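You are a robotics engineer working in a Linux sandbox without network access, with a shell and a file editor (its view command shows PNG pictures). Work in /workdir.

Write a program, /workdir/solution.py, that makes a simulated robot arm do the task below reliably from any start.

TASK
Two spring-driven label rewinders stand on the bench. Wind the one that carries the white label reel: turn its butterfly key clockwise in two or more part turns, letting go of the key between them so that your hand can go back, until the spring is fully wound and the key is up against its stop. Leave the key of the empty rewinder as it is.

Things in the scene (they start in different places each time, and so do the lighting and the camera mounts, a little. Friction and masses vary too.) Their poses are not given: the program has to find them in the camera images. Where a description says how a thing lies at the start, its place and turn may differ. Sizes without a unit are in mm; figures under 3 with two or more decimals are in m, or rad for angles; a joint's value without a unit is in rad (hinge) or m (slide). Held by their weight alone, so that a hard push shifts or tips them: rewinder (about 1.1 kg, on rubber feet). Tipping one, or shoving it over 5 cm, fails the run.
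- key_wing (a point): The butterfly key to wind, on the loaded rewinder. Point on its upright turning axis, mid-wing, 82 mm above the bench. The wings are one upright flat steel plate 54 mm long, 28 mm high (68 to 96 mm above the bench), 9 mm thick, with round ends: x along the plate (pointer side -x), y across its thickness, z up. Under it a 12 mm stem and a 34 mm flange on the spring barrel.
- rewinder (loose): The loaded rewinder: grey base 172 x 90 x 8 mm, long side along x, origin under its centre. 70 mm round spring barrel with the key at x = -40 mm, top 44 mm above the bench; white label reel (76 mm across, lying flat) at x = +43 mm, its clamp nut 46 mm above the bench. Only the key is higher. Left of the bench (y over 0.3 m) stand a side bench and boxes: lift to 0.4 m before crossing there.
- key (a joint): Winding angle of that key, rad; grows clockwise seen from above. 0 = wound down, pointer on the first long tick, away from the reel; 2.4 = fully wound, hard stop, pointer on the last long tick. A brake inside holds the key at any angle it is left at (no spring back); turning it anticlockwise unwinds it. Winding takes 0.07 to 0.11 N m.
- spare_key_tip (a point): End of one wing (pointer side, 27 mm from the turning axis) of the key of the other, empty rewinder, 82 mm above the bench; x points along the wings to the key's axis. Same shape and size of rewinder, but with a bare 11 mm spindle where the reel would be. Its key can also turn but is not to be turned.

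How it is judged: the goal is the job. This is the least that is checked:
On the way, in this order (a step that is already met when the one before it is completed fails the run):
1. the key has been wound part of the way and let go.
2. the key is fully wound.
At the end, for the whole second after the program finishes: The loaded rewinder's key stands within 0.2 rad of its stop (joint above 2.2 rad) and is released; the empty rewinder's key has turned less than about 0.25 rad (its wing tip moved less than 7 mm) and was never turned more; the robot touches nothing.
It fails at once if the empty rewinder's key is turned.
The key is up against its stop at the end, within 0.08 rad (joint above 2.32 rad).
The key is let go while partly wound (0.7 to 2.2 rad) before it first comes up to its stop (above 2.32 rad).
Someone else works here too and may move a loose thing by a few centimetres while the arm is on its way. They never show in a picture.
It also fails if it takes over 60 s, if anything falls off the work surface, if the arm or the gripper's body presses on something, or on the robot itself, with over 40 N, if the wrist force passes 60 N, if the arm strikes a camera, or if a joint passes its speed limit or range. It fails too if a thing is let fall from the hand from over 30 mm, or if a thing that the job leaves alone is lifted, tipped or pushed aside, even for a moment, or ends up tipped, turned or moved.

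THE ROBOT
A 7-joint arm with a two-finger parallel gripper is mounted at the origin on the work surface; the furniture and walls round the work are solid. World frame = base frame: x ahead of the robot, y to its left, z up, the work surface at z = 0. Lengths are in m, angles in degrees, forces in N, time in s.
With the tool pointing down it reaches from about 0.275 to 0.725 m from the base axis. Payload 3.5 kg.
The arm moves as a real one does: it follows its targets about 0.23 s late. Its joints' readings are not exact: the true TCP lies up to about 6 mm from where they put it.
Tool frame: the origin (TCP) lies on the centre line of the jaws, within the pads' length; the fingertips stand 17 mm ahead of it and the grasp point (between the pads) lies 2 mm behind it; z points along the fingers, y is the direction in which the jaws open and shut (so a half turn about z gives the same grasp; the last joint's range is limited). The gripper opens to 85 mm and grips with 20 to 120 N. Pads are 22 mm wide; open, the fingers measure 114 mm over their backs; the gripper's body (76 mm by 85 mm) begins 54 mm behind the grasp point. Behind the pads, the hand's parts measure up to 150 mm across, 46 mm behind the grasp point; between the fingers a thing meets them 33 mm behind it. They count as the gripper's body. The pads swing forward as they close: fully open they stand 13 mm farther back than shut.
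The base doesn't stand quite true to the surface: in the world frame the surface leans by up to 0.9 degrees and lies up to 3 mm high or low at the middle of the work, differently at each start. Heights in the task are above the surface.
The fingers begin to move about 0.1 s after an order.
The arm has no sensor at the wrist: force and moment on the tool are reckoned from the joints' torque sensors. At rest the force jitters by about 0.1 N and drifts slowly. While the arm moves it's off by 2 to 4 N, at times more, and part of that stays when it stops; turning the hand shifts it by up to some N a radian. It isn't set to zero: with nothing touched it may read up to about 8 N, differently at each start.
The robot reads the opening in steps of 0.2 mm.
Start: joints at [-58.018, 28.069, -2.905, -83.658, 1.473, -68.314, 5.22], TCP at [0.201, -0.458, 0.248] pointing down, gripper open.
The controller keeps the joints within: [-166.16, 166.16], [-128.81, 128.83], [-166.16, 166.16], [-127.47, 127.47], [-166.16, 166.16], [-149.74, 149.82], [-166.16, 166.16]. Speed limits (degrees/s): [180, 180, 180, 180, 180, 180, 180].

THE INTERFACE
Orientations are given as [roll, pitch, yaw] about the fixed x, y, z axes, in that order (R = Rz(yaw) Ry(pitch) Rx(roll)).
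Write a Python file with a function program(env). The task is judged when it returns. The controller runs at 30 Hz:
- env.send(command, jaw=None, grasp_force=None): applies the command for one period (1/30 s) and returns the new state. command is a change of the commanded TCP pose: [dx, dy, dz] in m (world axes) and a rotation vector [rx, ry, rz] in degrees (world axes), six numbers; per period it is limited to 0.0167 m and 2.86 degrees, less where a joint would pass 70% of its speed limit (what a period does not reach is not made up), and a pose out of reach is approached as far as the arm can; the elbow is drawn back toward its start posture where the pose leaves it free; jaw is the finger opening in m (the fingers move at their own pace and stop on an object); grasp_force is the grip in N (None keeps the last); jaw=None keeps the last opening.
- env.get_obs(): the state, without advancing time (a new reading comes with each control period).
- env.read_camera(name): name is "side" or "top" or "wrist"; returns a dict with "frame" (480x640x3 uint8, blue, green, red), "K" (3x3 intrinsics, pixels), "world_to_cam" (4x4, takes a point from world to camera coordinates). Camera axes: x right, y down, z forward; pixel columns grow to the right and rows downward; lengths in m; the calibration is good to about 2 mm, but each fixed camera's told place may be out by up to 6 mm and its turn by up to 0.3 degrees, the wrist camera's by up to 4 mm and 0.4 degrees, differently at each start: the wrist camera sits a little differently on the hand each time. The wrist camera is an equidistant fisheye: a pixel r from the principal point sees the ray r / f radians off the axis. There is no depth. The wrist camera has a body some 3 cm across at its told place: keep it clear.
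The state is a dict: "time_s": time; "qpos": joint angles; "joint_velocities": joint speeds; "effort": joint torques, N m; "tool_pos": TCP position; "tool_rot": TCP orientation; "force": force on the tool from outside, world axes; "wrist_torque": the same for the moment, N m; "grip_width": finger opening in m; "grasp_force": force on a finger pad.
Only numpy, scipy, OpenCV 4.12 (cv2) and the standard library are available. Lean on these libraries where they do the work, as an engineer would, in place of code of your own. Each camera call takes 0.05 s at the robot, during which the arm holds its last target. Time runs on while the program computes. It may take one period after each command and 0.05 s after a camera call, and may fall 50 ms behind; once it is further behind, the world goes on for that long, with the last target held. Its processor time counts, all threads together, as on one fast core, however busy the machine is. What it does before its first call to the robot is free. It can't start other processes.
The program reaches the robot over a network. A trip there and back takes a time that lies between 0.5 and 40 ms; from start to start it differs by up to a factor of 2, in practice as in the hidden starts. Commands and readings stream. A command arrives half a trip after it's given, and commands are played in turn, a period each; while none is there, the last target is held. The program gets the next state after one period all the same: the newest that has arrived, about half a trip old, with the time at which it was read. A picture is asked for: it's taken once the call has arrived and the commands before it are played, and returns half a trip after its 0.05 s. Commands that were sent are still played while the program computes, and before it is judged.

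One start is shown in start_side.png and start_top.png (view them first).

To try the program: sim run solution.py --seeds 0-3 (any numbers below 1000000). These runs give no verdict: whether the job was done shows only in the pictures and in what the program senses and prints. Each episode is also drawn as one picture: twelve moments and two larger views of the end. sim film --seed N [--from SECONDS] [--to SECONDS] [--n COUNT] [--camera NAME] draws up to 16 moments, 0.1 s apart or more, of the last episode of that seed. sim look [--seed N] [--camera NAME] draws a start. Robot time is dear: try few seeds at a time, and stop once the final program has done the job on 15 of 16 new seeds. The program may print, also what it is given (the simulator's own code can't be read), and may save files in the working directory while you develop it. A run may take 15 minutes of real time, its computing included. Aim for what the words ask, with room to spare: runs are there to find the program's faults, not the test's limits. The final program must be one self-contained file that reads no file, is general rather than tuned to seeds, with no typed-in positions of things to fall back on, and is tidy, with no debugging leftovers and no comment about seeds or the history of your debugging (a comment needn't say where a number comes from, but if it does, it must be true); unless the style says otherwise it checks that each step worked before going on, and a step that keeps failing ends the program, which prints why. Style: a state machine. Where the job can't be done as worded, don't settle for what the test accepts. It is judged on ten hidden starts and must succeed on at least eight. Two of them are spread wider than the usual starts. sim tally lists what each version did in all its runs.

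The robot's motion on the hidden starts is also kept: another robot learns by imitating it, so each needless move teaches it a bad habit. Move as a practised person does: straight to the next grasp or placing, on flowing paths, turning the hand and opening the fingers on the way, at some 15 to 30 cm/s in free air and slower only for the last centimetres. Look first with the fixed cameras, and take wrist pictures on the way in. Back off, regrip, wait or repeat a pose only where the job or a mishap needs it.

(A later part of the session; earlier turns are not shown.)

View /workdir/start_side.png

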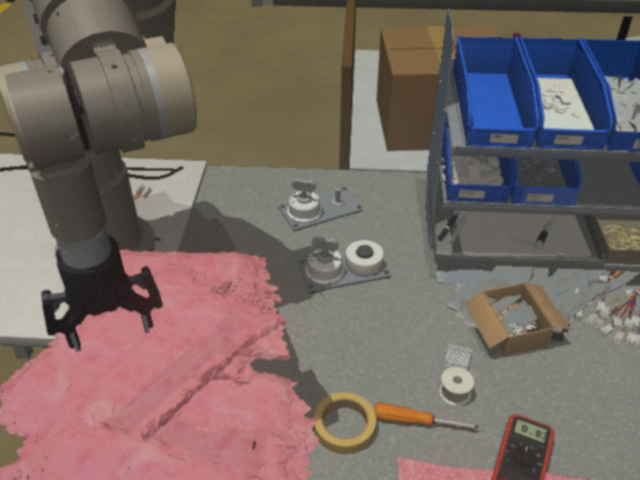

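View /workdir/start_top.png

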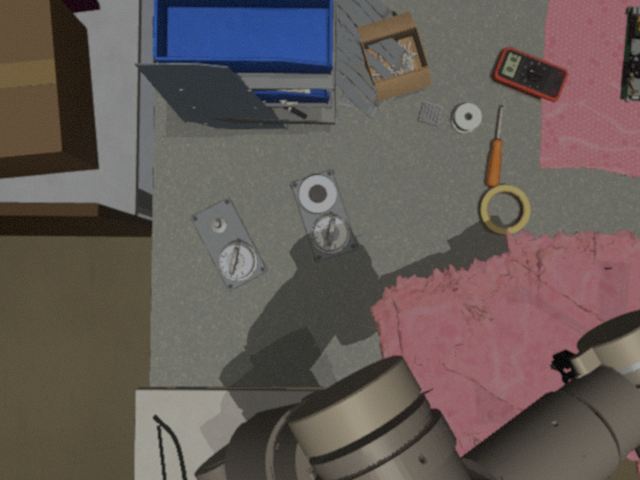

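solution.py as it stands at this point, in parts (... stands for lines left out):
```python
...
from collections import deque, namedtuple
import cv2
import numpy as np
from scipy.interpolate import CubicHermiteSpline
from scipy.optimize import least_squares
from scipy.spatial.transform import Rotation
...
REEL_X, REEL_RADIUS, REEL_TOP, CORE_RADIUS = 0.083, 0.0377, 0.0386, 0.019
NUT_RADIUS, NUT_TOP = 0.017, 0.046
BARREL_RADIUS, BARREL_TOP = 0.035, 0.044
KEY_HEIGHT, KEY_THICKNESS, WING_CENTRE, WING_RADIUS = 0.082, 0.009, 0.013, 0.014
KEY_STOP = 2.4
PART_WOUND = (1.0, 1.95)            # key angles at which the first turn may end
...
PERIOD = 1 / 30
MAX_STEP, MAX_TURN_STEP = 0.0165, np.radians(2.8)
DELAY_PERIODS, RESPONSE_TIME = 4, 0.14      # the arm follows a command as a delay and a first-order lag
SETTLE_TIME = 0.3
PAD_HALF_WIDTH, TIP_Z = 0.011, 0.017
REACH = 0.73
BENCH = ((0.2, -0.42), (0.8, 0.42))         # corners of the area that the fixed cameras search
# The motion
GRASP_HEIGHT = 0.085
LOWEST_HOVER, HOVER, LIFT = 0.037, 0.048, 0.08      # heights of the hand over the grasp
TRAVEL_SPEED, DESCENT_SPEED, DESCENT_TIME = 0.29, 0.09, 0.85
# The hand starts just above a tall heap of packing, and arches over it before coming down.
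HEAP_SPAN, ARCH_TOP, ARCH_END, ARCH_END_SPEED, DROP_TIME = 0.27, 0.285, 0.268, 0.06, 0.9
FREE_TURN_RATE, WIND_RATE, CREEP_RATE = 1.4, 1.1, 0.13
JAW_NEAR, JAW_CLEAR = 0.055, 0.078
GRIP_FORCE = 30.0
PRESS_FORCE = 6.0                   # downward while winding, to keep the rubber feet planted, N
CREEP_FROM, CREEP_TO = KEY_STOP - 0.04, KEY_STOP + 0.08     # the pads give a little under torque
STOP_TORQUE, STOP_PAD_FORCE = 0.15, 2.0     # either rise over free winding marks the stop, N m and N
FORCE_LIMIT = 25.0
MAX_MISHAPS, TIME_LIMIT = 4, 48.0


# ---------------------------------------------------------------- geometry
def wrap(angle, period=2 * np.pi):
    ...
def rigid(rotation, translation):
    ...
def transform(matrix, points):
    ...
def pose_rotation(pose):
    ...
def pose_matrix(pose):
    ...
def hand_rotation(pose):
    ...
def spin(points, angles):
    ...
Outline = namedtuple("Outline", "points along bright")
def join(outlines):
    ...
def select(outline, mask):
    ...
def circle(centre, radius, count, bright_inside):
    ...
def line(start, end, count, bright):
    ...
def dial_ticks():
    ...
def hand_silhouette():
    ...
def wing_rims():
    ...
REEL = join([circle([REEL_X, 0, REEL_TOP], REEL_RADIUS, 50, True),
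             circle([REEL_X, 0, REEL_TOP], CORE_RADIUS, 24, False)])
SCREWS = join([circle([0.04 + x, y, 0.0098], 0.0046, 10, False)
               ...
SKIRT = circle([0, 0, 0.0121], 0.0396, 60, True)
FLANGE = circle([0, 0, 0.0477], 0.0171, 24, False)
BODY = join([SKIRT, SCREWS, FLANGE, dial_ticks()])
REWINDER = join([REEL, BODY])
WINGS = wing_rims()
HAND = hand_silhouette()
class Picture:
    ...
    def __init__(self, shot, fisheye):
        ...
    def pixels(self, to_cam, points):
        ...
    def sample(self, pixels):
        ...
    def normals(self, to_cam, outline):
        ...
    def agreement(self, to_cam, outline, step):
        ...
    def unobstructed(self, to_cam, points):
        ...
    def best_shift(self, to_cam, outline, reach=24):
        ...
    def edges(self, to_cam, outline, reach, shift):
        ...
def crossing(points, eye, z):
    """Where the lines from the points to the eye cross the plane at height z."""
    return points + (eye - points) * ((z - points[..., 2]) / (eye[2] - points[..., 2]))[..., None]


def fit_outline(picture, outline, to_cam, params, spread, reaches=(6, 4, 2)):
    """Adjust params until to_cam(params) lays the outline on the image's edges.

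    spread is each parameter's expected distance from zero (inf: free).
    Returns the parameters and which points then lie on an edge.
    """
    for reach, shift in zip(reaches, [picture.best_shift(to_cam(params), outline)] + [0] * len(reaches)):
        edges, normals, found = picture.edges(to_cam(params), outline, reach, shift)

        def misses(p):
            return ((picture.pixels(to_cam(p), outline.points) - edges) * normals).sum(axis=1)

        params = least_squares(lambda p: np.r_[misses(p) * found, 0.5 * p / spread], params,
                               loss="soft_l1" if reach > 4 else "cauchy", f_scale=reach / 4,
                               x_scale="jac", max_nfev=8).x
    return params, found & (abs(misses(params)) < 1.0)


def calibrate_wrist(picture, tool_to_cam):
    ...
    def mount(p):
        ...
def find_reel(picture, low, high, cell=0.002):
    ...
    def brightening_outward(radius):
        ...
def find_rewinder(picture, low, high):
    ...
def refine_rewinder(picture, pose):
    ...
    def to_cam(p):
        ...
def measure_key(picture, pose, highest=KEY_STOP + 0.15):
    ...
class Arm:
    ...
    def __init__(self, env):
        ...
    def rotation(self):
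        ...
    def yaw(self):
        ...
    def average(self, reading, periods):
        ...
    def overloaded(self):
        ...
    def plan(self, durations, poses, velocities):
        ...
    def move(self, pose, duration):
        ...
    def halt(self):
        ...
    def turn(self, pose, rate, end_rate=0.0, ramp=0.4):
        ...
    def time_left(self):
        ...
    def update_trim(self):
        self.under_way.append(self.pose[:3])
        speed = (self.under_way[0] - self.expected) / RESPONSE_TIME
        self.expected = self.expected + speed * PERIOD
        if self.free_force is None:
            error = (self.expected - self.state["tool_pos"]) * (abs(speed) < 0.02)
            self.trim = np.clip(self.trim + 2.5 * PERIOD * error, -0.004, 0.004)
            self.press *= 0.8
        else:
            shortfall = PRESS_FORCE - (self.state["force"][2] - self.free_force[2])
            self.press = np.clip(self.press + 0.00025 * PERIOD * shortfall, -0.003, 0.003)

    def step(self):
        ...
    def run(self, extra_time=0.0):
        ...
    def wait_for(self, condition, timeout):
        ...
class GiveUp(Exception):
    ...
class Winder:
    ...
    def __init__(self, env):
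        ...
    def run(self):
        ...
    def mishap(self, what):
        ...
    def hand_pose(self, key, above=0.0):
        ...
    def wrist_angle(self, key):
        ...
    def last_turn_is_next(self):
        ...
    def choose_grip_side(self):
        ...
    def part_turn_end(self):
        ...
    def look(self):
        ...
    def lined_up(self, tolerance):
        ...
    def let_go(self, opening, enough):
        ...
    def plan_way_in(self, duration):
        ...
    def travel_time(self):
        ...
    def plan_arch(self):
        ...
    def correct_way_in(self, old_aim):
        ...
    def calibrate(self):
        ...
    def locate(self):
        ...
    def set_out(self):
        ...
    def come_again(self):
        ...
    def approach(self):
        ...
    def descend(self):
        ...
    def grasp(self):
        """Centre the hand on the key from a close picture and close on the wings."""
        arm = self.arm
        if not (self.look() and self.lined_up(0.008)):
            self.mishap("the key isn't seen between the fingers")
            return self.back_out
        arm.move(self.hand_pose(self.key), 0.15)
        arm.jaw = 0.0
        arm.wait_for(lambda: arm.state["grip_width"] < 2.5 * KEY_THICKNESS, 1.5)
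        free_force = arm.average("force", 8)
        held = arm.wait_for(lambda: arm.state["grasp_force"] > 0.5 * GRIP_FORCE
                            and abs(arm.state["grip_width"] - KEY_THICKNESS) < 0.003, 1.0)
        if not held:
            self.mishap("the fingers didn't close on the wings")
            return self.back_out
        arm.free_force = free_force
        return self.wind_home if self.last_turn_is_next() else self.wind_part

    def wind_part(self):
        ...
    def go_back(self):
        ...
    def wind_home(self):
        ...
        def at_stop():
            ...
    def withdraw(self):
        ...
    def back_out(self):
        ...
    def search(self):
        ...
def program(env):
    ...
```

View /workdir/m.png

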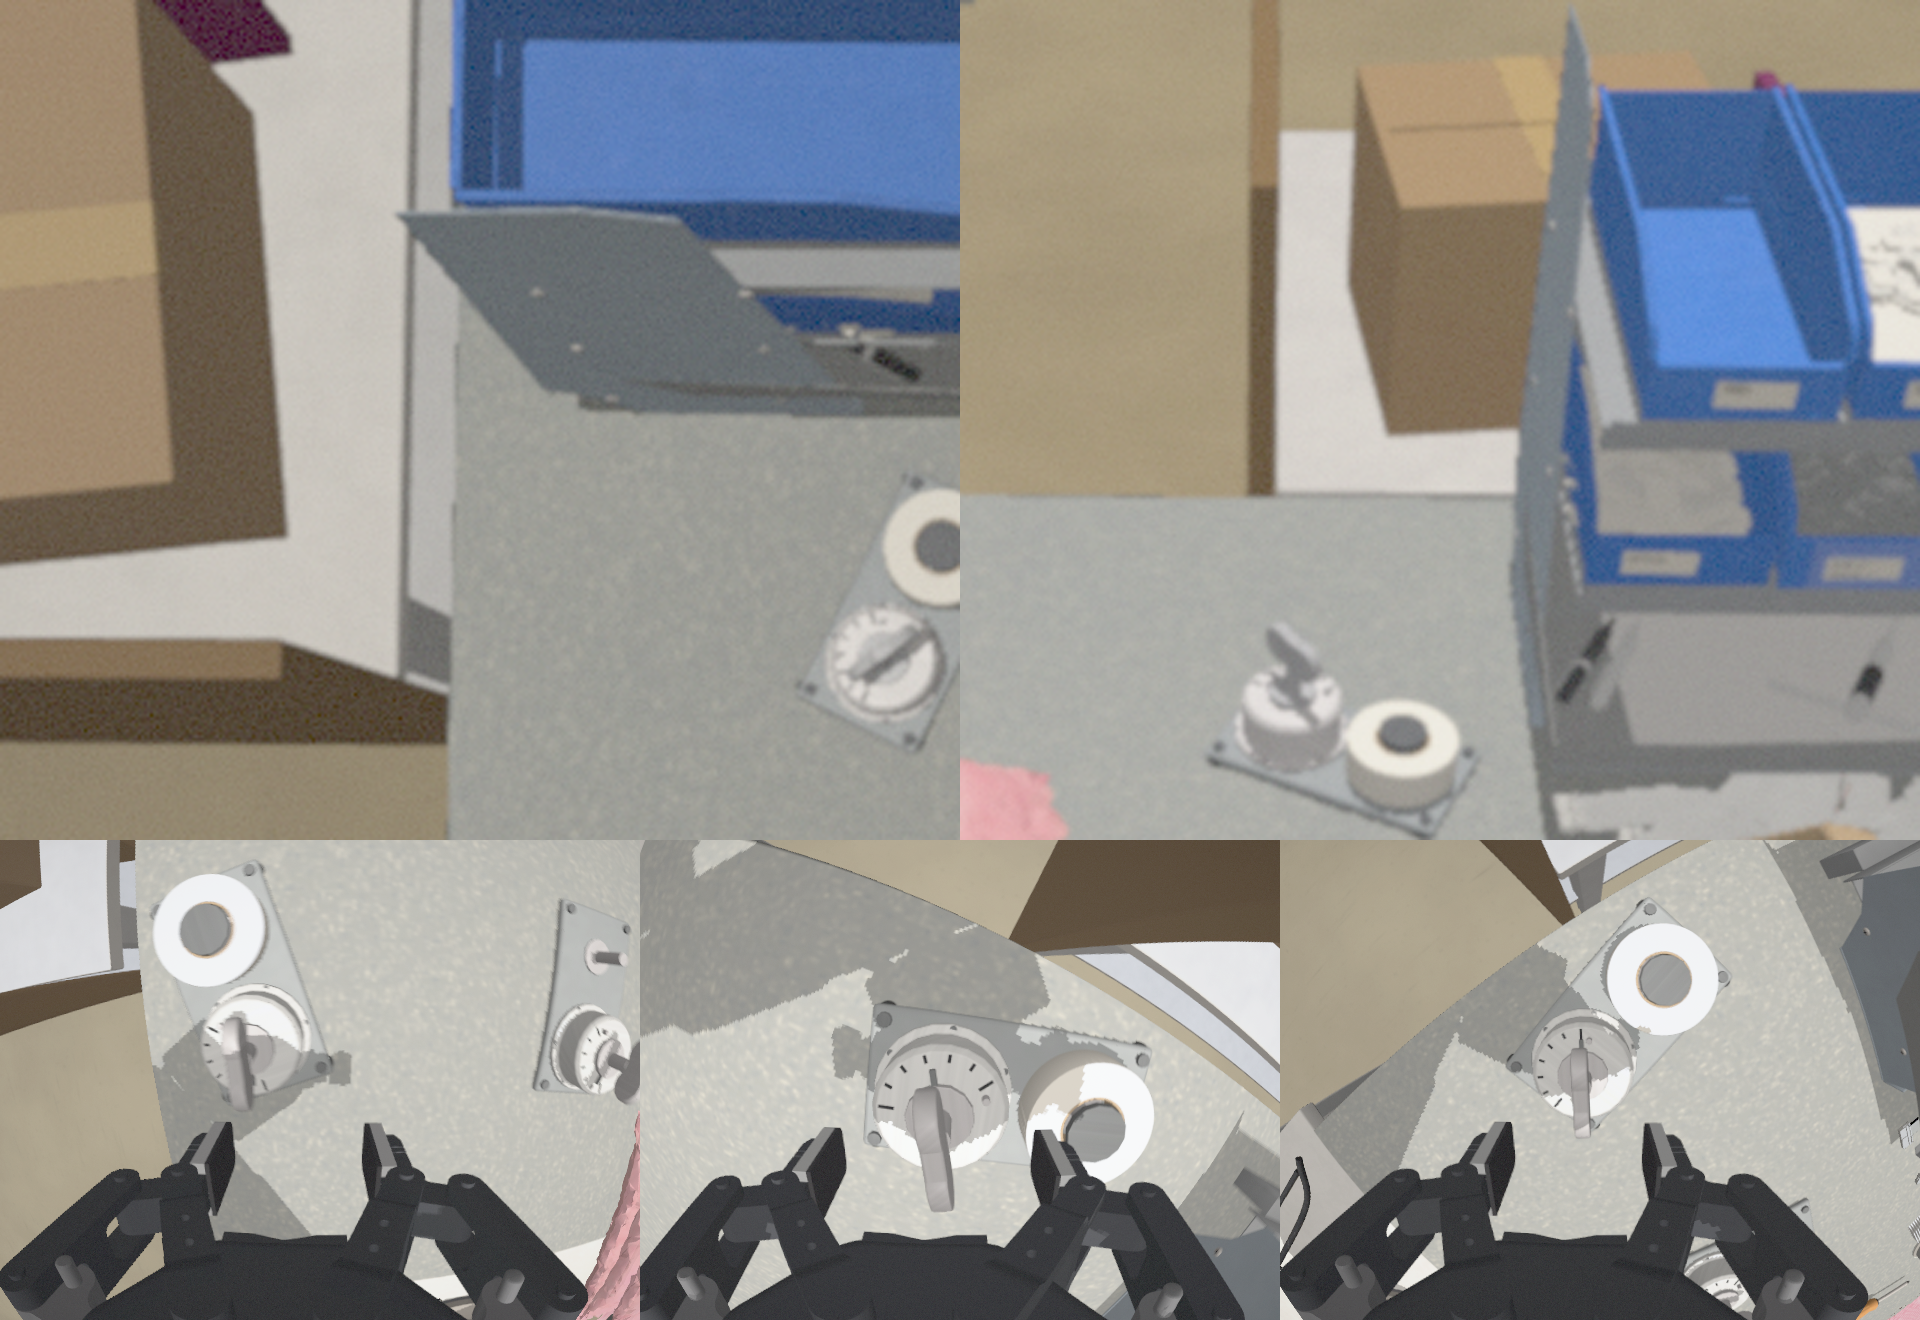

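```bash
cd /workdir; python3 - <<'E'
import pickle,cv2,numpy as np
a=pickle.load(open('d/s_42144194.pkl','rb'));P=[a[n]['K']@a[n]['world_to_cam'][:3] for n in('top','side')]
for n,t,s in(('board',(281,680),(1252,186)),('rack',(400,215),(1572,5)),('box',(173,481),(1402,208))):
    X=cv2.triangulatePoints(P[0],P[1],np.array(t)/3.,(np.array(s)-[960,0])/3.+[240,0]);print(n,(X[:3]/X[3]).ravel().round(3))
E
```

```text
board [0.488 0.339 0.264]
rack [0.691 0.229 0.443]
box [0.607 0.424 0.203]
```

```bash
cd /workdir; python3 - <<'E'
s=open('solution.py').read()
s=s.replace("JAW_NEAR, JAW_CLEAR = 0.055, 0.078","JAW_NEAR, JAW_CLEAR = 0.055, 0.070")
s=s.replace("        arm.free_force = free_force\n","        arm.free_force, arm.press = free_force, FIRST_PRESS\n")
s=s.replace("CREEP_FROM, CREEP_TO =","FIRST_PRESS, PRESS_GAIN = 0.0003, 0.00025   # how far the hand sinks at once, m, and then m/s per N\nCREEP_FROM, CREEP_TO =").replace("self.press + 0.00025 *","self.press + PRESS_GAIN *")
open('solution.py','w').write(s)
E
cat > tw.py <<'E'

def tweak():
    global CREEP_FROM,CREEP_TO
    keep=CREEP_FROM,CREEP_TO;CREEP_FROM,CREEP_TO=2.1,2.2
    lk,wd=Winder.look,Winder.withdraw;n=[0]
    def look(s):
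        n[0]+=1;r=lk(s);return r and n[0] not in(2,7)
    def withdraw(s):
        global CREEP_FROM,CREEP_TO
        CREEP_FROM,CREEP_TO=keep;return wd(s)
    Winder.look,Winder.withdraw=look,withdraw
E
cat solution.py tail.py tw.py > dbg.py; sim run dbg.py --seeds 112 | cut -c1-600; sed -n '1,55p;/^class Winder/,$p' solution.py
```

```text
seed 112: ran (24.52 s)
  peaks (forces smoothed over 0.04 s; joint_speed as a share of its limit): {'wrist_N': 11.69, 'joint_speed': 0.4}
  printed:
     0.00- 0.20           [449.2 234.4  85. ] [  0.   0. -34.] key 0.375 tcp [ 201.8 -457.6  248. ]
     3.73- 3.86 approach True [453.2 230.3  82.2] [  0.1  -1.  -34.2] key 0.375 tcp [439.5 210.  164.4]
     4.09- 4.22 descend  True [453.2 229.3  82.1] [  0.1  -0.8 -34.5] key 0.369 tcp [450.5 229.3 138.7]
    4.2 s: the wrist camera doesn't show the rewinder; trying again
     5.32- 5.44 search   True [452.9 229.3  83. ] [ -0.1  -0.7 -34.5] key 0.366 tcp [451.4 229.2 190.4]
     5.74- 5.88 approach True [453.2 229.5  82.2] [ -0.1  -0.8 -34.5] key 0.358 tcp [453.2 230.2 178.5]
     6.11- 6.24 descend  True [452.8 229.1  81.6] [ -0.1  -0.8 -34.4] key 0.360 tcp [452.3 229.6 140.9]
     6.88- 7.00 grasp    True [452.6 228.5  82.6] [  0.2  -0.8 -34.5] key 0.368 tcp [452.6 228.9  83.9]
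    11.80-11.93 grasp    True [452.4 229.4  83.4] [ -0.9  -0.3 -34.2] key 1.262 tcp [452.7 228.4  82.7]
    11.9 s: the key isn't seen between the fingers; trying again
    12.86-12.98 back_out True [452.3 229.3  83.2] [ -0.7  -0.6 -34.5] key 1.237 tcp [452.4 228.8 161.7]
    13.28-13.42 approach True [452.4 229.1  82.5] [ -0.6  -0.6 -34.4] key 1.250 tcp [451.9 228.7 155.9]
    13.65-13.78 descend  True [452.4 229.3  82.2] [ -0.7  -0.7 -34.5] key 1.262 tcp [453.4 230.3 137.8]
    14.42-14.54 grasp    True [452.3 229.2  82.7] [ -0.9  -0.5 -34.5] key 1.262 tcp [450.7 228.3  83.9]
    18.18-18.30 withdraw True [452.7 229.2  84. ] [ -0.4  -0.6 -34.5] key 2.162 tcp [453.5 229.7 160. ]
    18.3 s: the key is short of its stop; trying again
    18.60-18.73 approach True [452.9 229.4  82.9] [ -0.4  -0.5 -34.4] key 2.162 tcp [453.7 230.4 159.7]
    18.96-19.09 descend  True [452.7 229.2  82.4] [ -0.4  -0.5 -34.4] key 2.162 tcp [453.  229.3 139.1]
    19.76-19.89 grasp    True [452.6 228.7  82.7] [ -0.2  -0.6 -34.5] key 2.187 tcp [452.4 229.3  84.9]
    23.06-23.18 withdraw True [452.8 229.3  84.1] [ -0.2  -0.5 -34.5] key 2.400 tcp [453.8 230.  159.6]
    Wound: the key is seen at 2.40 rad; its stop was felt.
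    d/r_93175.pkl [(0.0, 'locate'), (0.2, 'set_out'), (0.8, 'approach'), (3.9, 'descend'), (4.2, 'search'), (5.4, 'come_again'), (5.4, 'approach'), (5.9, 'descend'), (6.9, 'grasp'), (7.5, 'wind_part'), (8.9, 'go_back'), (11.8, 'grasp'), (11.9, 'back_out'), (13.0, 'come_again'), (13.0, 'approach'), (13.4, 'descend'), (14.4, 'grasp'), (15.0, 'wind_home'), (17.2, 'withdraw'), (18.3, 'come_again'), (18.3, 'approach'), (18.7, 'descend'), (19.8, 'grasp'), (20.4, 'wind_home'), (22.1, 'withdraw')]
seed 112 drawn, picture: /workdir/pics/film_25_112.png
1 run
"""Wind the loaded label rewinder's key up to its stop in two part turns.

A fixed camera finds the rewinder by its reel. The wrist camera, calibrated against the hand's
outline, follows it on the way in. The hand winds part of the way, lets go, goes back half a turn
round the key, takes it again and winds until it feels the stop.

Lengths are in m and angles in rad. A pose is [x, y, z, lean about x, lean about y, yaw].
The rewinder's frame has its origin on the bench under the key's axis and x toward the reel.
"""
from collections import deque, namedtuple

import cv2
import numpy as np
from scipy.interpolate import CubicHermiteSpline
from scipy.optimize import least_squares
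from scipy.spatial.transform import Rotation

# The rewinder
REEL_X, REEL_RADIUS, REEL_TOP, CORE_RADIUS = 0.083, 0.0377, 0.0386, 0.019
NUT_RADIUS, NUT_TOP = 0.017, 0.046
BARREL_RADIUS, BARREL_TOP = 0.035, 0.044
KEY_HEIGHT, KEY_THICKNESS, WING_CENTRE, WING_RADIUS = 0.082, 0.009, 0.013, 0.014
KEY_STOP = 2.4
PART_WOUND = (1.0, 1.95)            # key angles at which the first turn may end

# The robot
PERIOD = 1 / 30
MAX_STEP, MAX_TURN_STEP = 0.0165, np.radians(2.8)
DELAY_PERIODS, RESPONSE_TIME = 4, 0.14      # the arm follows a command as a delay and a first-order lag
SETTLE_TIME = 0.3
PAD_HALF_WIDTH, TIP_Z = 0.011, 0.017
REACH = 0.73
BENCH = ((0.2, -0.42), (0.8, 0.42))         # corners of the area that the fixed cameras search

# The motion
GRASP_HEIGHT = 0.085
LOWEST_HOVER, HOVER, LIFT = 0.037, 0.048, 0.08      # heights of the hand over the grasp
TRAVEL_SPEED, DESCENT_SPEED, DESCENT_TIME = 0.29, 0.09, 0.85
# The hand starts just above a tall heap of packing, and arches over it before coming down.
HEAP_SPAN, ARCH_TOP, ARCH_END, ARCH_END_SPEED, DROP_TIME = 0.27, 0.285, 0.268, 0.06, 0.9
FREE_TURN_RATE, WIND_RATE, CREEP_RATE = 1.4, 1.1, 0.13
JAW_NEAR, JAW_CLEAR = 0.055, 0.070
GRIP_FORCE = 30.0
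PRESS_FORCE = 6.0                   # downward while winding, to keep the rubber feet planted, N
FIRST_PRESS, PRESS_GAIN = 0.0003, 0.00025   # how far the hand sinks at once, m, and then m/s per N
CREEP_FROM, CREEP_TO = KEY_STOP - 0.04, KEY_STOP + 0.08     # the pads give a little under torque
STOP_TORQUE, STOP_PAD_FORCE = 0.15, 2.0     # either rise over free winding marks the stop, N m and N
FORCE_LIMIT = 25.0
MAX_MISHAPS, TIME_LIMIT = 4, 48.0


# ---------------------------------------------------------------- geometry

def wrap(angle, period=2 * np.pi):
    return (angle + period / 2) % period - period / 2
class Winder:
    """The state machine: each state is a method that returns the next one.

    calibrate, locate, set_out, approach, descend, grasp, wind_part, go_back, grasp, wind_home, withdraw.
    After a mishap, search, back_out and come_again lead back to approach.
    """

    def __init__(self, env):
        self.env, self.arm = env, Arm(env)
        self.tool_to_cam = self.cam_correction = None
        self.rewinder = None        # pose of the loaded rewinder
        self.key = 0.0              # winding angle of its key
        self.grip_side = 0.0        # hand yaw minus key yaw: a whole number of half turns
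        self.hover_time = 0.0       # when the planned path arrives above the key
        self.has_wound = False
        self.felt_stop = False
        self.mishaps = 0

    def run(self):
        state = self.calibrate
        while state is not None:
            if self.arm.state["time_s"] > TIME_LIMIT:
                raise GiveUp("out of time")
            state = state()

    # -- helpers

    def mishap(self, what):
        self.mishaps += 1
        if self.mishaps > MAX_MISHAPS:
            raise GiveUp(f"{what}, after {MAX_MISHAPS} earlier mishaps")
        print(f"{self.arm.state['time_s']:.1f} s: {what}; trying again")

    def hand_pose(self, key, above=0.0):
        """The hand's pose on the key's axis with the pads parallel to the wings."""
        position = transform(pose_matrix(self.rewinder), np.array([0, 0, GRASP_HEIGHT + above]))
        return np.r_[position, self.rewinder[3:5], self.rewinder[5] - key + self.grip_side]

    def wrist_angle(self, key):
        """About how far the last joint is from mid-range with the hand on the key."""
        return self.hand_pose(key)[5] - np.arctan2(self.rewinder[1], self.rewinder[0])

    def last_turn_is_next(self):
        return self.has_wound and self.key > PART_WOUND[0] - 0.15

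    def choose_grip_side(self):
        """Of the two ways round to hold the wings, take the one that suits the wrist's range."""
        if self.last_turn_is_next():
            off_centre = self.wrist_angle((self.key + KEY_STOP) / 2)
        else:
            off_centre = self.wrist_angle(np.mean(PART_WOUND)) + np.pi / 2
        self.grip_side -= np.pi * round(off_centre / np.pi)

    def part_turn_end(self):
        """Half way to the stop, or as near that as leaves the wrist room to go back half a turn."""
        key = (self.key + KEY_STOP) / 2
        off_centre = self.wrist_angle(key) + np.pi / 2
        return np.clip(key + off_centre - np.clip(off_centre, -0.8, 0.8), *PART_WOUND)

    def look(self):
        """Update the rewinder's pose and key angle from a wrist picture; False if it isn't seen.

        The arm is stepped between the stages so that it keeps moving.
        """
        shot = self.env.read_camera("wrist")
        self.arm.step()
        picture = Picture(shot, fisheye=True)
        picture.world_to_cam = self.cam_correction @ picture.world_to_cam
        picture.tool_to_cam, picture.opening = self.tool_to_cam, self.arm.state["grip_width"]
        pose = refine_rewinder(picture, self.rewinder)
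        if pose is None:
            self.arm.step()
            reel = transform(pose_matrix(self.rewinder), np.array([REEL_X, 0, 0]))
            rough = find_rewinder(picture, reel - 0.14, reel + 0.14)
            pose = None if rough is None else refine_rewinder(picture, rough)
            if pose is None:
                return False
        pose[5] = self.rewinder[5] + wrap(pose[5] - self.rewinder[5])
        key = measure_key(picture, pose)
        if not self.has_wound and abs(key - self.key) < 0.1:
            key = (key + self.key) / 2
        self.rewinder, self.key = pose, key
        return True

    def lined_up(self, tolerance):
        miss = self.hand_pose(self.key) - self.arm.pose
        return np.hypot(*miss[:2]) < tolerance and abs(miss[5]) < 0.3

    def let_go(self, opening, enough):
        arm = self.arm
        arm.halt()
        arm.jaw, arm.free_force = opening, None
        if not arm.wait_for(lambda: arm.state["grip_width"] > enough, 2.0):
            raise GiveUp("the fingers don't open")

    def plan_way_in(self, duration):
        """Arrive just above the key after the duration, still sinking, and carry on to the grasp."""
        arm, grasp = self.arm, self.hand_pose(self.key)
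        height = arm.pose[2] - grasp[2]
        hover = np.clip(height - 0.02 * duration, LOWEST_HOVER, HOVER)
        sink = np.clip(1.5 * (height - hover) / duration, 0, DESCENT_SPEED)
        self.hover_time = arm.clock + duration
        arm.plan([duration, DESCENT_TIME], [self.hand_pose(self.key, hover), grasp],
                 [np.array([0, 0, -sink, 0, 0, 0]), np.zeros(6)])

    def travel_time(self):
        way = self.hand_pose(self.key, HOVER) - self.arm.pose
        return 1.5 * max(np.linalg.norm(way[:2]) / TRAVEL_SPEED, abs(way[5]) / FREE_TURN_RATE, 0.45)

    def plan_arch(self):
        """Plan the way in from the start: straight as seen from above, arched in height."""
        arm, grasp, rest = self.arm, self.hand_pose(self.key), np.zeros(6)
        arrival = self.travel_time()
        across = CubicHermiteSpline([0, arrival, TIME_LIMIT], [arm.pose, grasp, grasp], [rest] * 3)
        samples = np.linspace(0, arrival, 50)
        past_heap = np.interp(HEAP_SPAN, np.linalg.norm(across(samples)[:, :2] - arm.pose[:2], axis=1), samples)
        hover = max(arrival, past_heap + DROP_TIME)
        height = CubicHermiteSpline([0, past_heap / 2, past_heap, hover, hover + DESCENT_TIME],
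                                    [arm.pose[2], ARCH_TOP, ARCH_END, grasp[2] + HOVER, grasp[2]],
                                    [0, 0, -ARCH_END_SPEED, -DESCENT_SPEED, 0])
        times = np.unique(np.round(np.r_[height.x[1:], arrival], 3))
        poses, velocities = across(times), across(times, 1)
        poses[:, 2], velocities[:, 2] = height(times), height(times, 1)
        self.hover_time = arm.clock + hover
        arm.plan(np.diff(times, prepend=0), poses, velocities)

    def correct_way_in(self, old_aim):
        """Replan for a key seen away from old_aim, allowing more time for a larger change."""
        change = self.hand_pose(self.key) - old_aim
        self.plan_way_in(max(self.hover_time - self.arm.clock, 0.15,
                             min(20 * np.linalg.norm(change[:3]), 1.0), 1.2 * abs(change[5])))

    # -- states

    def calibrate(self):
        """Measure how the wrist camera really sits on the hand."""
        picture = Picture(self.env.read_camera("wrist"), fisheye=True)
        told = picture.world_to_cam @ rigid(self.arm.rotation(), self.arm.state["tool_pos"])
        self.tool_to_cam = calibrate_wrist(picture, told)
        if self.tool_to_cam is None:
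            self.mishap("the wrist camera doesn't show the open hand")
            return self.calibrate
        self.cam_correction = self.tool_to_cam @ np.linalg.inv(told)
        return self.locate

    def locate(self):
        """Find the rewinder that carries the reel with a fixed camera."""
        for name in ("top", "side"):
            picture = Picture(self.env.read_camera(name), fisheye=False)
            pose = find_rewinder(picture, *BENCH)
            if pose is not None and np.hypot(*pose[:2]) < REACH:
                self.rewinder, self.key = pose, measure_key(picture, pose, PART_WOUND[0])
                self.arm.step()
                self.arm.clock = self.arm.state["time_s"]
                return self.set_out
        self.mishap("no rewinder with a reel is in sight")
        return self.locate

    def set_out(self):
        """Start the sweep to the key, narrowing the fingers once they are well above the heap."""
        self.choose_grip_side()
        self.plan_arch()
        self.arm.wait_for(lambda: self.arm.pose[2] > ARCH_TOP - 0.005, 2.0)
        return self.approach

    def come_again(self):
        """Start a new way in from somewhere above the key."""
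        self.choose_grip_side()
        self.plan_way_in(self.travel_time())
        return self.approach

    def approach(self):
        """Follow the way in, correcting it from a wrist picture shortly before the key."""
        arm = self.arm
        arm.jaw = JAW_NEAR
        arm.run(extra_time=-DESCENT_TIME - 0.3)
        aim = self.hand_pose(self.key)
        if self.look():
            self.correct_way_in(aim)
        return self.descend

    def descend(self):
        """Look again before the fingertips reach the top of the key, then go down round it."""
        arm = self.arm
        arm.run(extra_time=-DESCENT_TIME + 0.05)
        aim = self.hand_pose(self.key)
        if not self.look():
            return self.search
        if not self.lined_up(0.012):
            self.mishap("the key has moved")
            arm.halt()
            self.correct_way_in(aim)
            return self.descend
        arm.move(self.hand_pose(self.key), max(arm.time_left(), 0.4))
        arm.run()
        return self.grasp

    def grasp(self):
        """Centre the hand on the key from a close picture and close on the wings."""
        arm = self.arm
        if not (self.look() and self.lined_up(0.008)):
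            self.mishap("the key isn't seen between the fingers")
            return self.back_out
        arm.move(self.hand_pose(self.key), 0.15)
        arm.jaw = 0.0
        arm.wait_for(lambda: arm.state["grip_width"] < 2.5 * KEY_THICKNESS, 1.5)
        free_force = arm.average("force", 8)
        held = arm.wait_for(lambda: arm.state["grasp_force"] > 0.5 * GRIP_FORCE
                            and abs(arm.state["grip_width"] - KEY_THICKNESS) < 0.003, 1.0)
        if not held:
            self.mishap("the fingers didn't close on the wings")
            return self.back_out
        arm.free_force, arm.press = free_force, FIRST_PRESS
        return self.wind_home if self.last_turn_is_next() else self.wind_part

    def wind_part(self):
        """The first part turn."""
        arm = self.arm
        self.has_wound, self.key = True, max(self.part_turn_end(), self.key)
        arm.turn(self.hand_pose(self.key), WIND_RATE)
        if arm.wait_for(arm.overloaded, arm.time_left() + 0.2):
            self.mishap("the key jams")
            return self.back_out
        return self.go_back

    def go_back(self):
        """Let go and turn the open hand back half a turn, to where the wings fit the pads again."""
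        arm = self.arm
        self.let_go(JAW_CLEAR, KEY_THICKNESS + 0.004)
        self.grip_side += np.pi
        arm.turn(self.hand_pose(self.key), FREE_TURN_RATE)
        arm.run(extra_time=-0.1)
        arm.jaw = JAW_NEAR
        arm.run()
        return self.grasp

    def wind_home(self):
        """The last part turn: slow down short of the stop and creep on until it is felt."""
        arm = self.arm
        if self.key < CREEP_FROM - 0.05:
            arm.turn(self.hand_pose(CREEP_FROM), WIND_RATE, CREEP_RATE)
            arm.wait_for(arm.overloaded, arm.time_left())
        end = self.hand_pose(CREEP_TO)
        arm.plan([max((arm.pose[5] - end[5]) / CREEP_RATE, 0.3)], [end], [np.r_[np.zeros(5), -CREEP_RATE]])
        arm.wait_for(lambda: arm.overloaded() or arm.yaw() < self.hand_pose(KEY_STOP)[5], arm.time_left())
        torque, pad_force = arm.average("wrist_torque", 12)[2], arm.average("grasp_force", 12)

        def at_stop():
            return (arm.average("wrist_torque", 4)[2] > torque + STOP_TORQUE
                    or arm.average("grasp_force", 2) > pad_force + STOP_PAD_FORCE)

        self.felt_stop = arm.wait_for(lambda: arm.overloaded() or at_stop(), arm.time_left() + 0.2)
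        if arm.overloaded():
            self.mishap("the key jams")
            return self.back_out
        arm.pose[5] = arm.yaw()
        return self.withdraw

    def withdraw(self):
        """Let go, lift clear, and check from above that the key stands at its stop."""
        arm = self.arm
        self.let_go(JAW_NEAR, KEY_THICKNESS + 0.004)
        arm.move(arm.pose + [0, 0, LIFT, 0, 0, 0], 0.7)
        arm.run(extra_time=0.1)
        if not self.look():
            return self.search
        if self.key < KEY_STOP - (0.07 if self.felt_stop else 0.045):
            self.mishap("the key is short of its stop")
            return self.come_again
        print(f"Wound: the key is seen at {self.key:.2f} rad; its stop was {'' if self.felt_stop else 'not '}felt.")
        return None

    def back_out(self):
        """Open, rise clear of the key and come in afresh."""
        self.let_go(JAW_CLEAR, JAW_NEAR)
        self.arm.move(self.arm.pose + [0, 0, LIFT, 0, 0, 0], 0.7)
        self.arm.run(extra_time=SETTLE_TIME)
        return self.come_again if self.look() else self.search

    def search(self):
        """Rise for a wider view of a rewinder that the wrist camera has lost."""
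        self.mishap("the wrist camera doesn't show the rewinder")
        self.arm.halt()
        self.arm.move(self.hand_pose(self.key, LIFT + 0.03 * self.mishaps), 0.9)
        self.arm.run(extra_time=SETTLE_TIME)
        return self.come_again if self.look() else self.search


def program(env):
    cv2.setNumThreads(1)
    try:
        Winder(env).run()
    except GiveUp as reason:
        print(f"Giving up: {reason}.")
```

```bash
cd /workdir; python3 - <<'E'
s=open('solution.py').read()
s=s.replace('''def wrap(angle, period=2 * np.pi):
    return (angle + period / 2) % period - period / 2''','''def wrap(angle):
    return (angle + np.pi) % (2 * np.pi) - np.pi''')
s=s.replace('''    spread is each parameter's expected distance from zero (inf: free).
''','''    spread is each parameter's expected distance from zero (inf: free); reaches are the
    distances in pixels over which edges are sought, pass by pass.
''')
open('solution.py','w').write(s)
E
cat > tw.py <<'E'

def tweak():
    lk=Winder.look;n=[0]
    def look(s):
        n[0]+=1;return n[0]>1 and lk(s)
    Winder.look=look
E
cat solution.py tail.py tw.py > dbg.py; sim run dbg.py --seeds 13 | cut -c1-170; sim run solution.py --seeds 200-207
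```

```text
seed 13: ran (14.1 s)
  peaks (forces smoothed over 0.04 s; joint_speed as a share of its limit): {'wrist_N': 13.01, 'joint_speed': 0.4}; upsets: ['rewinder was moved 32 mm at 1.9 s']
  printed:
     0.00- 0.18           [ 457.1 -115.1   85. ] [ 0.  0. -2.] key 0.475 tcp [ 201.7 -457.6  248. ]
     2.45- 2.59 descend  True [ 438.  -146.1   87. ] [ 0.3  0.2 -2.3] key 0.481 tcp [ 455.5 -116.5  141. ]
    2.6 s: the key has moved; trying again
     3.33- 3.44 descend  True [ 438.1 -146.6   87.3] [ 0.3  0.4 -2.3] key 0.478 tcp [ 437.6 -144.9  122.6]
     4.11- 4.22 grasp    True [ 437.7 -146.7   87.1] [ 0.4  0.2 -2.2] key 0.483 tcp [ 438.4 -146.    91.1]
     9.02- 9.13 grasp    True [ 437.3 -145.9   87.6] [-0.2  0.2 -2.5] key 1.425 tcp [ 437.6 -146.8   87.2]
    12.67-12.78 withdraw True [ 437.8 -146.1   87.1] [ 0.1  0.2 -2.4] key 2.412 tcp [ 438.6 -147.1  163.6]
    Wound: the key is seen at 2.41 rad; its stop was felt.
    d/r_71750.pkl [(0.0, 'locate'), (0.2, 'set_out'), (0.7, 'approach'), (2.1, 'descend'), (2.6, 'descend'), (4.1, 'grasp'), (4.7, 'wind_part'), (6.2, 'go_back'), (9.0, '
seed 13 drawn, picture: /workdir/pics/film_26_13.png
1 run
seed 200: ran (15.32 s)
  peaks (forces smoothed over 0.04 s; joint_speed as a share of its limit): {'wrist_N': 11.15, 'joint_speed': 0.41}
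  printed:
    Wound: the key is seen at 2.40 rad; its stop was felt.
seed 201: ran (13.55 s)
  peaks (forces smoothed over 0.04 s; joint_speed as a share of its limit): {'wrist_N': 14.41, 'joint_speed': 0.4}
  printed:
    Wound: the key is seen at 2.39 rad; its stop was felt.
seed 202: ran (14.78 s)
  peaks (forces smoothed over 0.04 s; joint_speed as a share of its limit): {'wrist_N': 12.59, 'joint_speed': 0.41}
  printed:
    Wound: the key is seen at 2.39 rad; its stop was felt.
seed 203: ran (14.65 s)
  peaks (forces smoothed over 0.04 s; joint_speed as a share of its limit): {'wrist_N': 11.05, 'joint_speed': 0.41}; upsets: ['rewinder was moved 23 mm at 3.2 s']
  printed:
    Wound: the key is seen at 2.40 rad; its stop was felt.
seed 204: ran (14.59 s)
  peaks (forces smoothed over 0.04 s; joint_speed as a share of its limit): {'wrist_N': 12.78, 'joint_speed': 0.41}
  printed:
    Wound: the key is seen at 2.40 rad; its stop was felt.
seed 205: ran (13.88 s)
  peaks (forces smoothed over 0.04 s; joint_speed as a share of its limit): {'wrist_N': 14.45, 'joint_speed': 0.4}; upsets: ['rewinder was moved 21 mm at 2.0 s']
  printed:
    Wound: the key is seen at 2.41 rad; its stop was felt.
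seed 206: ran (13.79 s)
  peaks (forces smoothed over 0.04 s; joint_speed as a share of its limit): {'wrist_N': 12.95, 'joint_speed': 0.41}; upsets: ['rewinder was moved 22 mm at 2.2 s']
  printed:
    2.5 s: the key has moved; trying again
    Wound: the key is seen at 2.41 rad; its stop was felt.
seed 207: ran (14.65 s)
  peaks (forces smoothed over 0.04 s; joint_speed as a share of its limit): {'wrist_N': 12.96, 'joint_speed': 0.41}; upsets: ['rewinder was moved 16 mm at 2.6 s']
  printed:
    Wound: the key is seen at 2.41 rad; its stop was felt.
seed 200 drawn, picture: /workdir/pics/film_34_200.png
seed 201 drawn, picture: /workdir/pics/film_34_201.png
seed 202 drawn, picture: /workdir/pics/film_34_202.png
seed 203 drawn, picture: /workdir/pics/film_34_203.png
seed 204 drawn, picture: /workdir/pics/film_34_204.png
seed 205 drawn, picture: /workdir/pics/film_34_205.png
seed 206 drawn, picture: /workdir/pics/film_34_206.png
seed 207 drawn, picture: /workdir/pics/film_34_207.png
8 run
```

```bash
cd /workdir; sim run solution.py --seeds 208-215 | grep -v drawn; sim tally | tail -8; python3 - <<'E'
import cv2,glob,numpy as np
ims=[]
for s in range(200,216):
    im=cv2.imread(sorted(glob.glob(f'pics/film_*_{s}.png'))[-1])[675:,:600][130:290,215:375];im=cv2.resize(im,None,fx=3,fy=3,interpolation=cv2.INTER_CUBIC);cv2.putText(im,str(s),(4,20),0,.7,(0,255,255),2);ims.append(im)
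cv2.imwrite('m.png',np.vstack([np.hstack(ims[i:i+4]) for i in range(0,16,4)]))
E
```

View /workdir/m.png

```text
seed 208: ran (13.78 s)
  peaks (forces smoothed over 0.04 s; joint_speed as a share of its limit): {'wrist_N': 10.7, 'joint_speed': 0.41}
  printed:
    Wound: the key is seen at 2.40 rad; its stop was felt.
seed 209: ran (13.8 s)
  peaks (forces smoothed over 0.04 s; joint_speed as a share of its limit): {'wrist_N': 13.63, 'joint_speed': 0.41}
  printed:
    Wound: the key is seen at 2.40 rad; its stop was felt.
seed 210: ran (13.9 s)
  peaks (forces smoothed over 0.04 s; joint_speed as a share of its limit): {'wrist_N': 12.61, 'joint_speed': 0.4}; upsets: ['rewinder was moved 23 mm at 2.2 s']
  printed:
    2.6 s: the key has moved; trying again
    Wound: the key is seen at 2.40 rad; its stop was felt.
seed 211: ran (14.69 s)
  peaks (forces smoothed over 0.04 s; joint_speed as a share of its limit): {'wrist_N': 11.5, 'joint_speed': 0.41}; upsets: ['rewinder was moved 22 mm at 2.9 s']
  printed:
    Wound: the key is seen at 2.40 rad; its stop was felt.
seed 212: ran (13.46 s)
  peaks (forces smoothed over 0.04 s; joint_speed as a share of its limit): {'wrist_N': 14.18, 'joint_speed': 0.4}
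  printed:
    Wound: the key is seen at 2.44 rad; its stop was felt.
seed 213: ran (13.79 s)
  peaks (forces smoothed over 0.04 s; joint_speed as a share of its limit): {'wrist_N': 13.81, 'joint_speed': 0.41}
  printed:
    Wound: the key is seen at 2.41 rad; its stop was felt.
seed 214: ran (14.98 s)
  peaks (forces smoothed over 0.04 s; joint_speed as a share of its limit): {'wrist_N': 14.98, 'joint_speed': 0.4}; upsets: ['rewinder was moved 24 mm at 2.9 s']
  printed:
    Wound: the key is seen at 2.41 rad; its stop was felt.
seed 215: ran (13.66 s)
  peaks (forces smoothed over 0.04 s; joint_speed as a share of its limit): {'wrist_N': 11.49, 'joint_speed': 0.4}; upsets: ['rewinder was moved 25 mm at 2.0 s']
  printed:
    Wound: the key is seen at 2.42 rad; its stop was felt.
8 run
version 4, dbg.py: 3 runs, on seeds 0-2; peak wrist force 12 N, highest fall 0 mm, largest shift of a thing to be left alone 0 mm
version 5, dbg.py: 5 runs, on seeds 9-13; peak wrist force 13 N, highest fall 0 mm, largest shift of a thing to be left alone 0 mm
version 6, dbg.py: 6 runs, on seeds 9,116,123,125,130,142; peak wrist force 64 N, highest fall 0 mm, largest shift of a thing to be left alone 0 mm
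version 7, probe2.py: 1 runs, on seeds 125; peak wrist force 2 N, highest fall 0 mm, largest shift of a thing to be left alone 0 mm
version 8, dbg.py: 2 runs, on seeds 106,125; peak wrist force 12 N, highest fall 0 mm, largest shift of a thing to be left alone 0 mm
version 9, dbg.py: 1 runs, on seeds 112; peak wrist force 12 N, highest fall 0 mm, largest shift of a thing to be left alone 0 mm
version 10, dbg.py: 1 runs, on seeds 13; peak wrist force 13 N, highest fall 0 mm, largest shift of a thing to be left alone 0 mm
version 11, solution.py as it stands: 16 runs, on seeds 200-215; peak wrist force 15 N, highest fall 0 mm, largest shift of a thing to be left alone 0 mm
```

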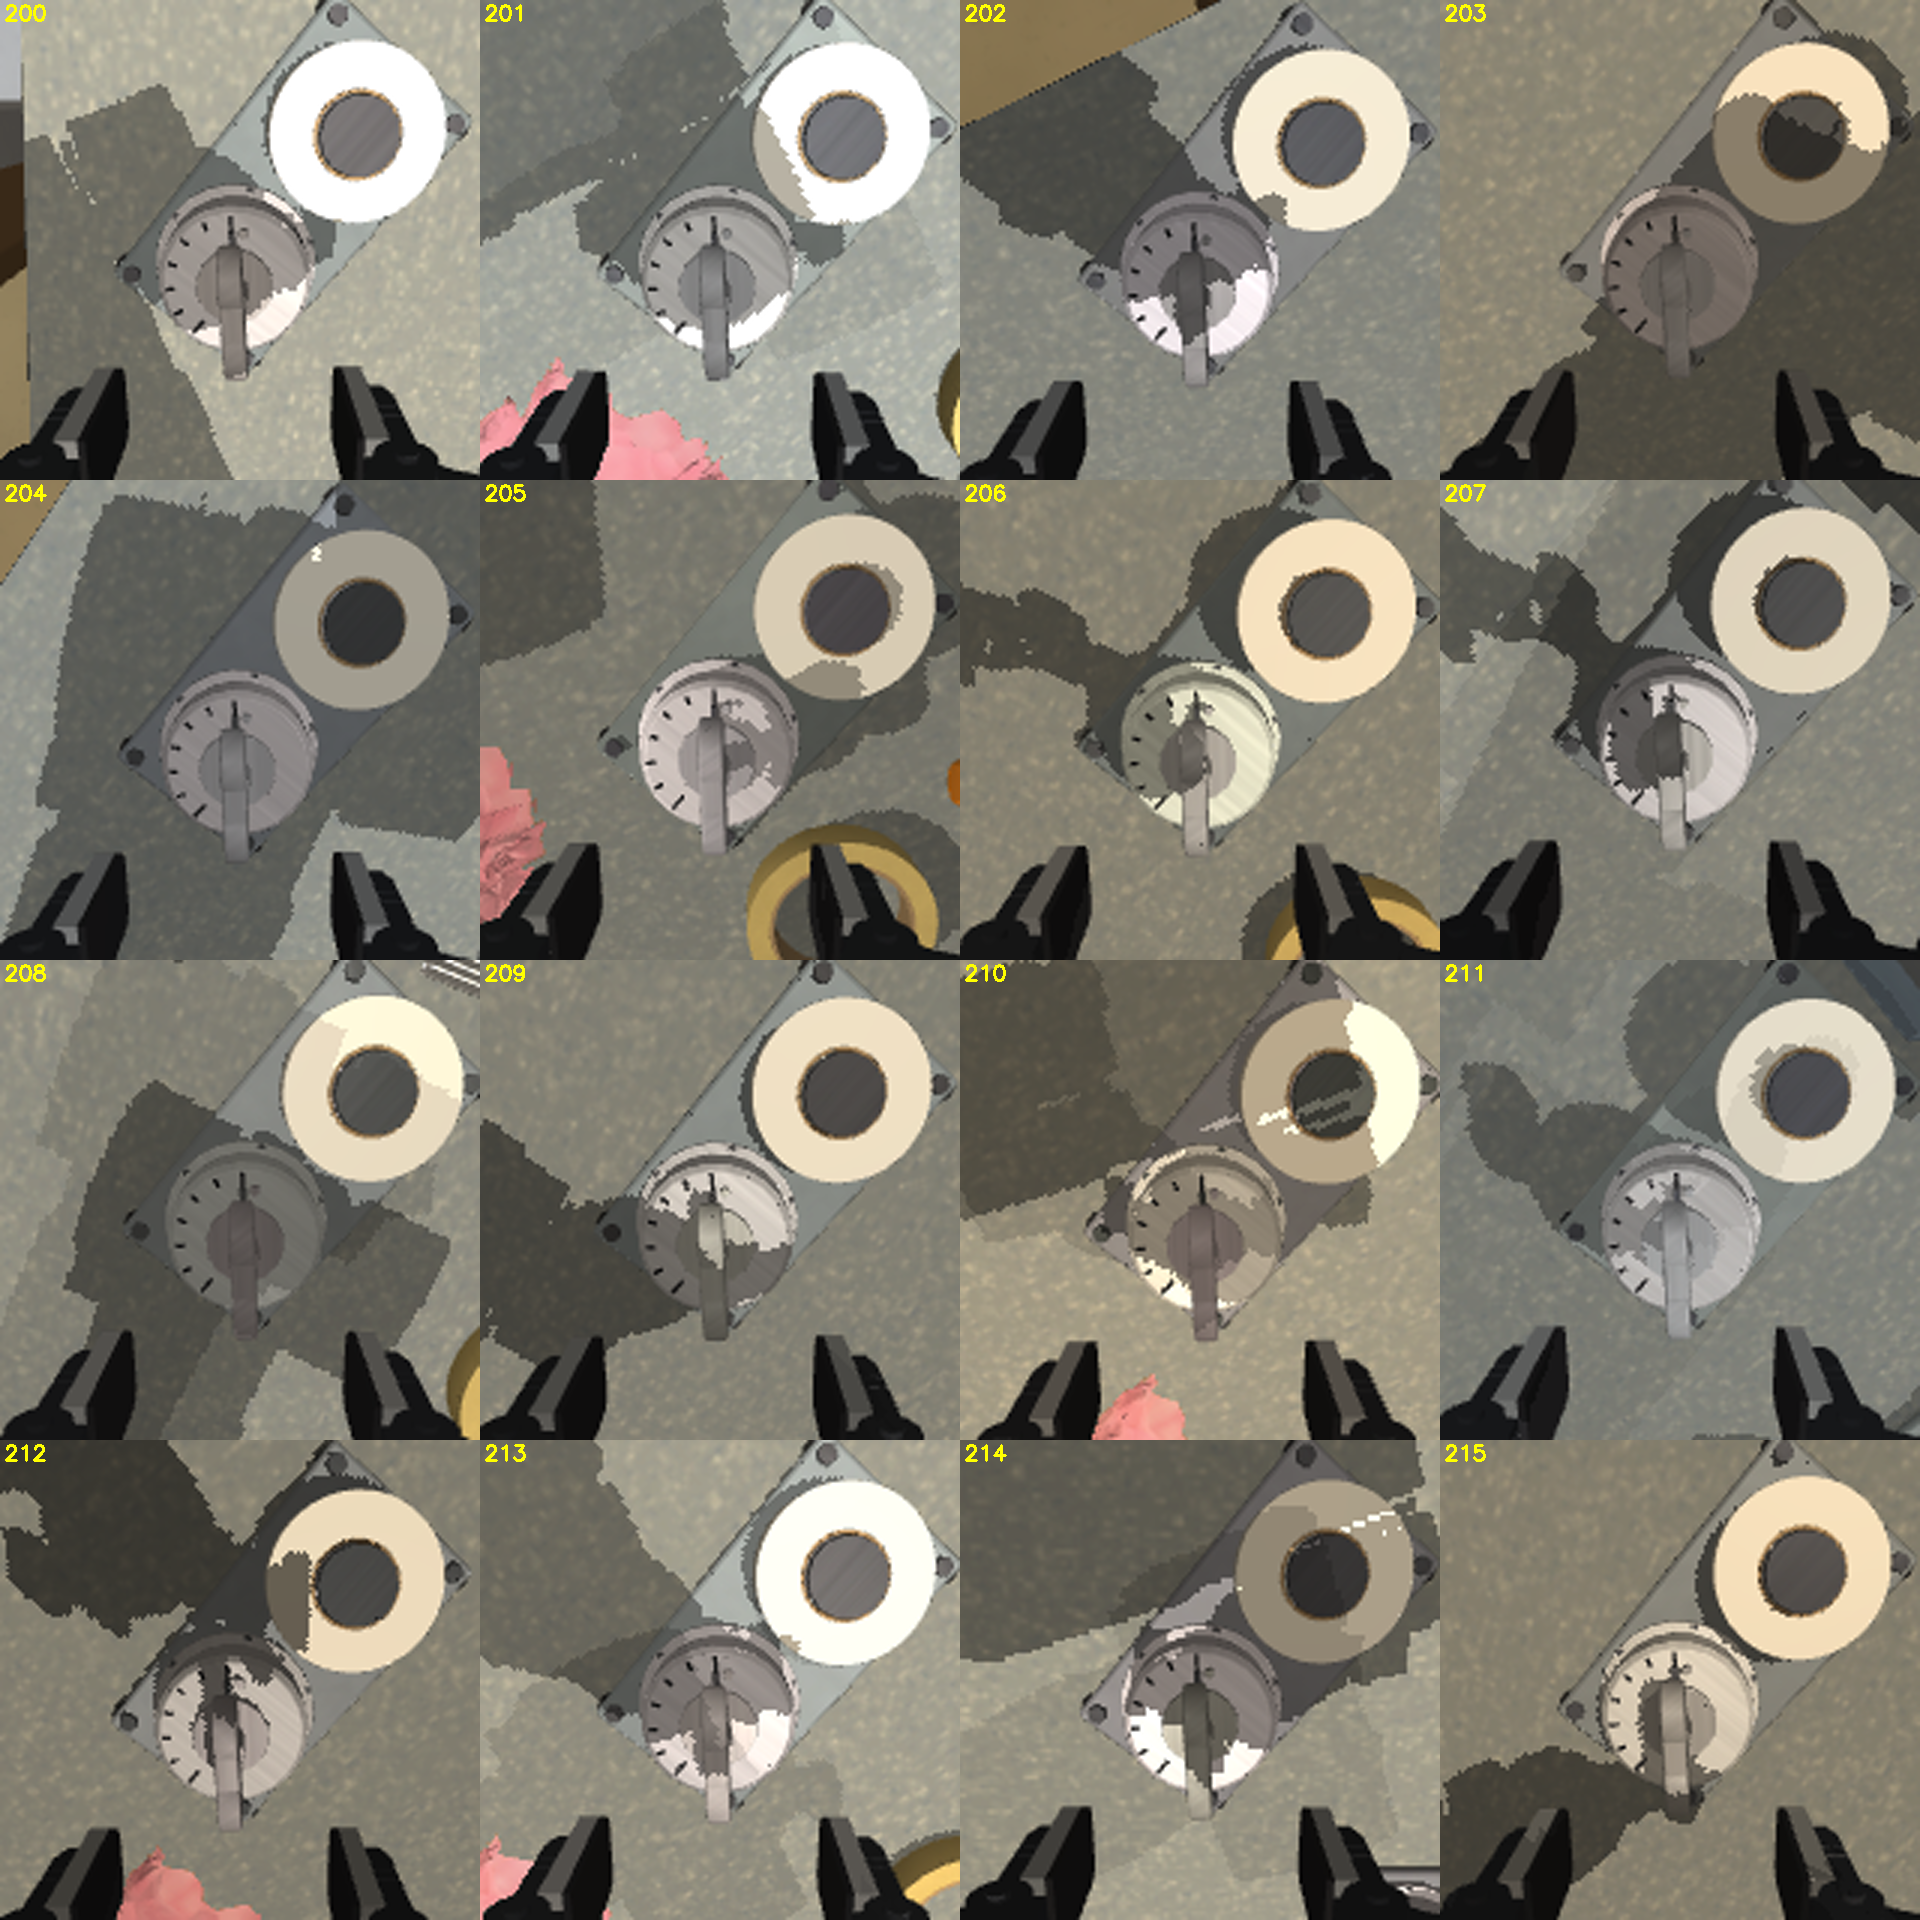

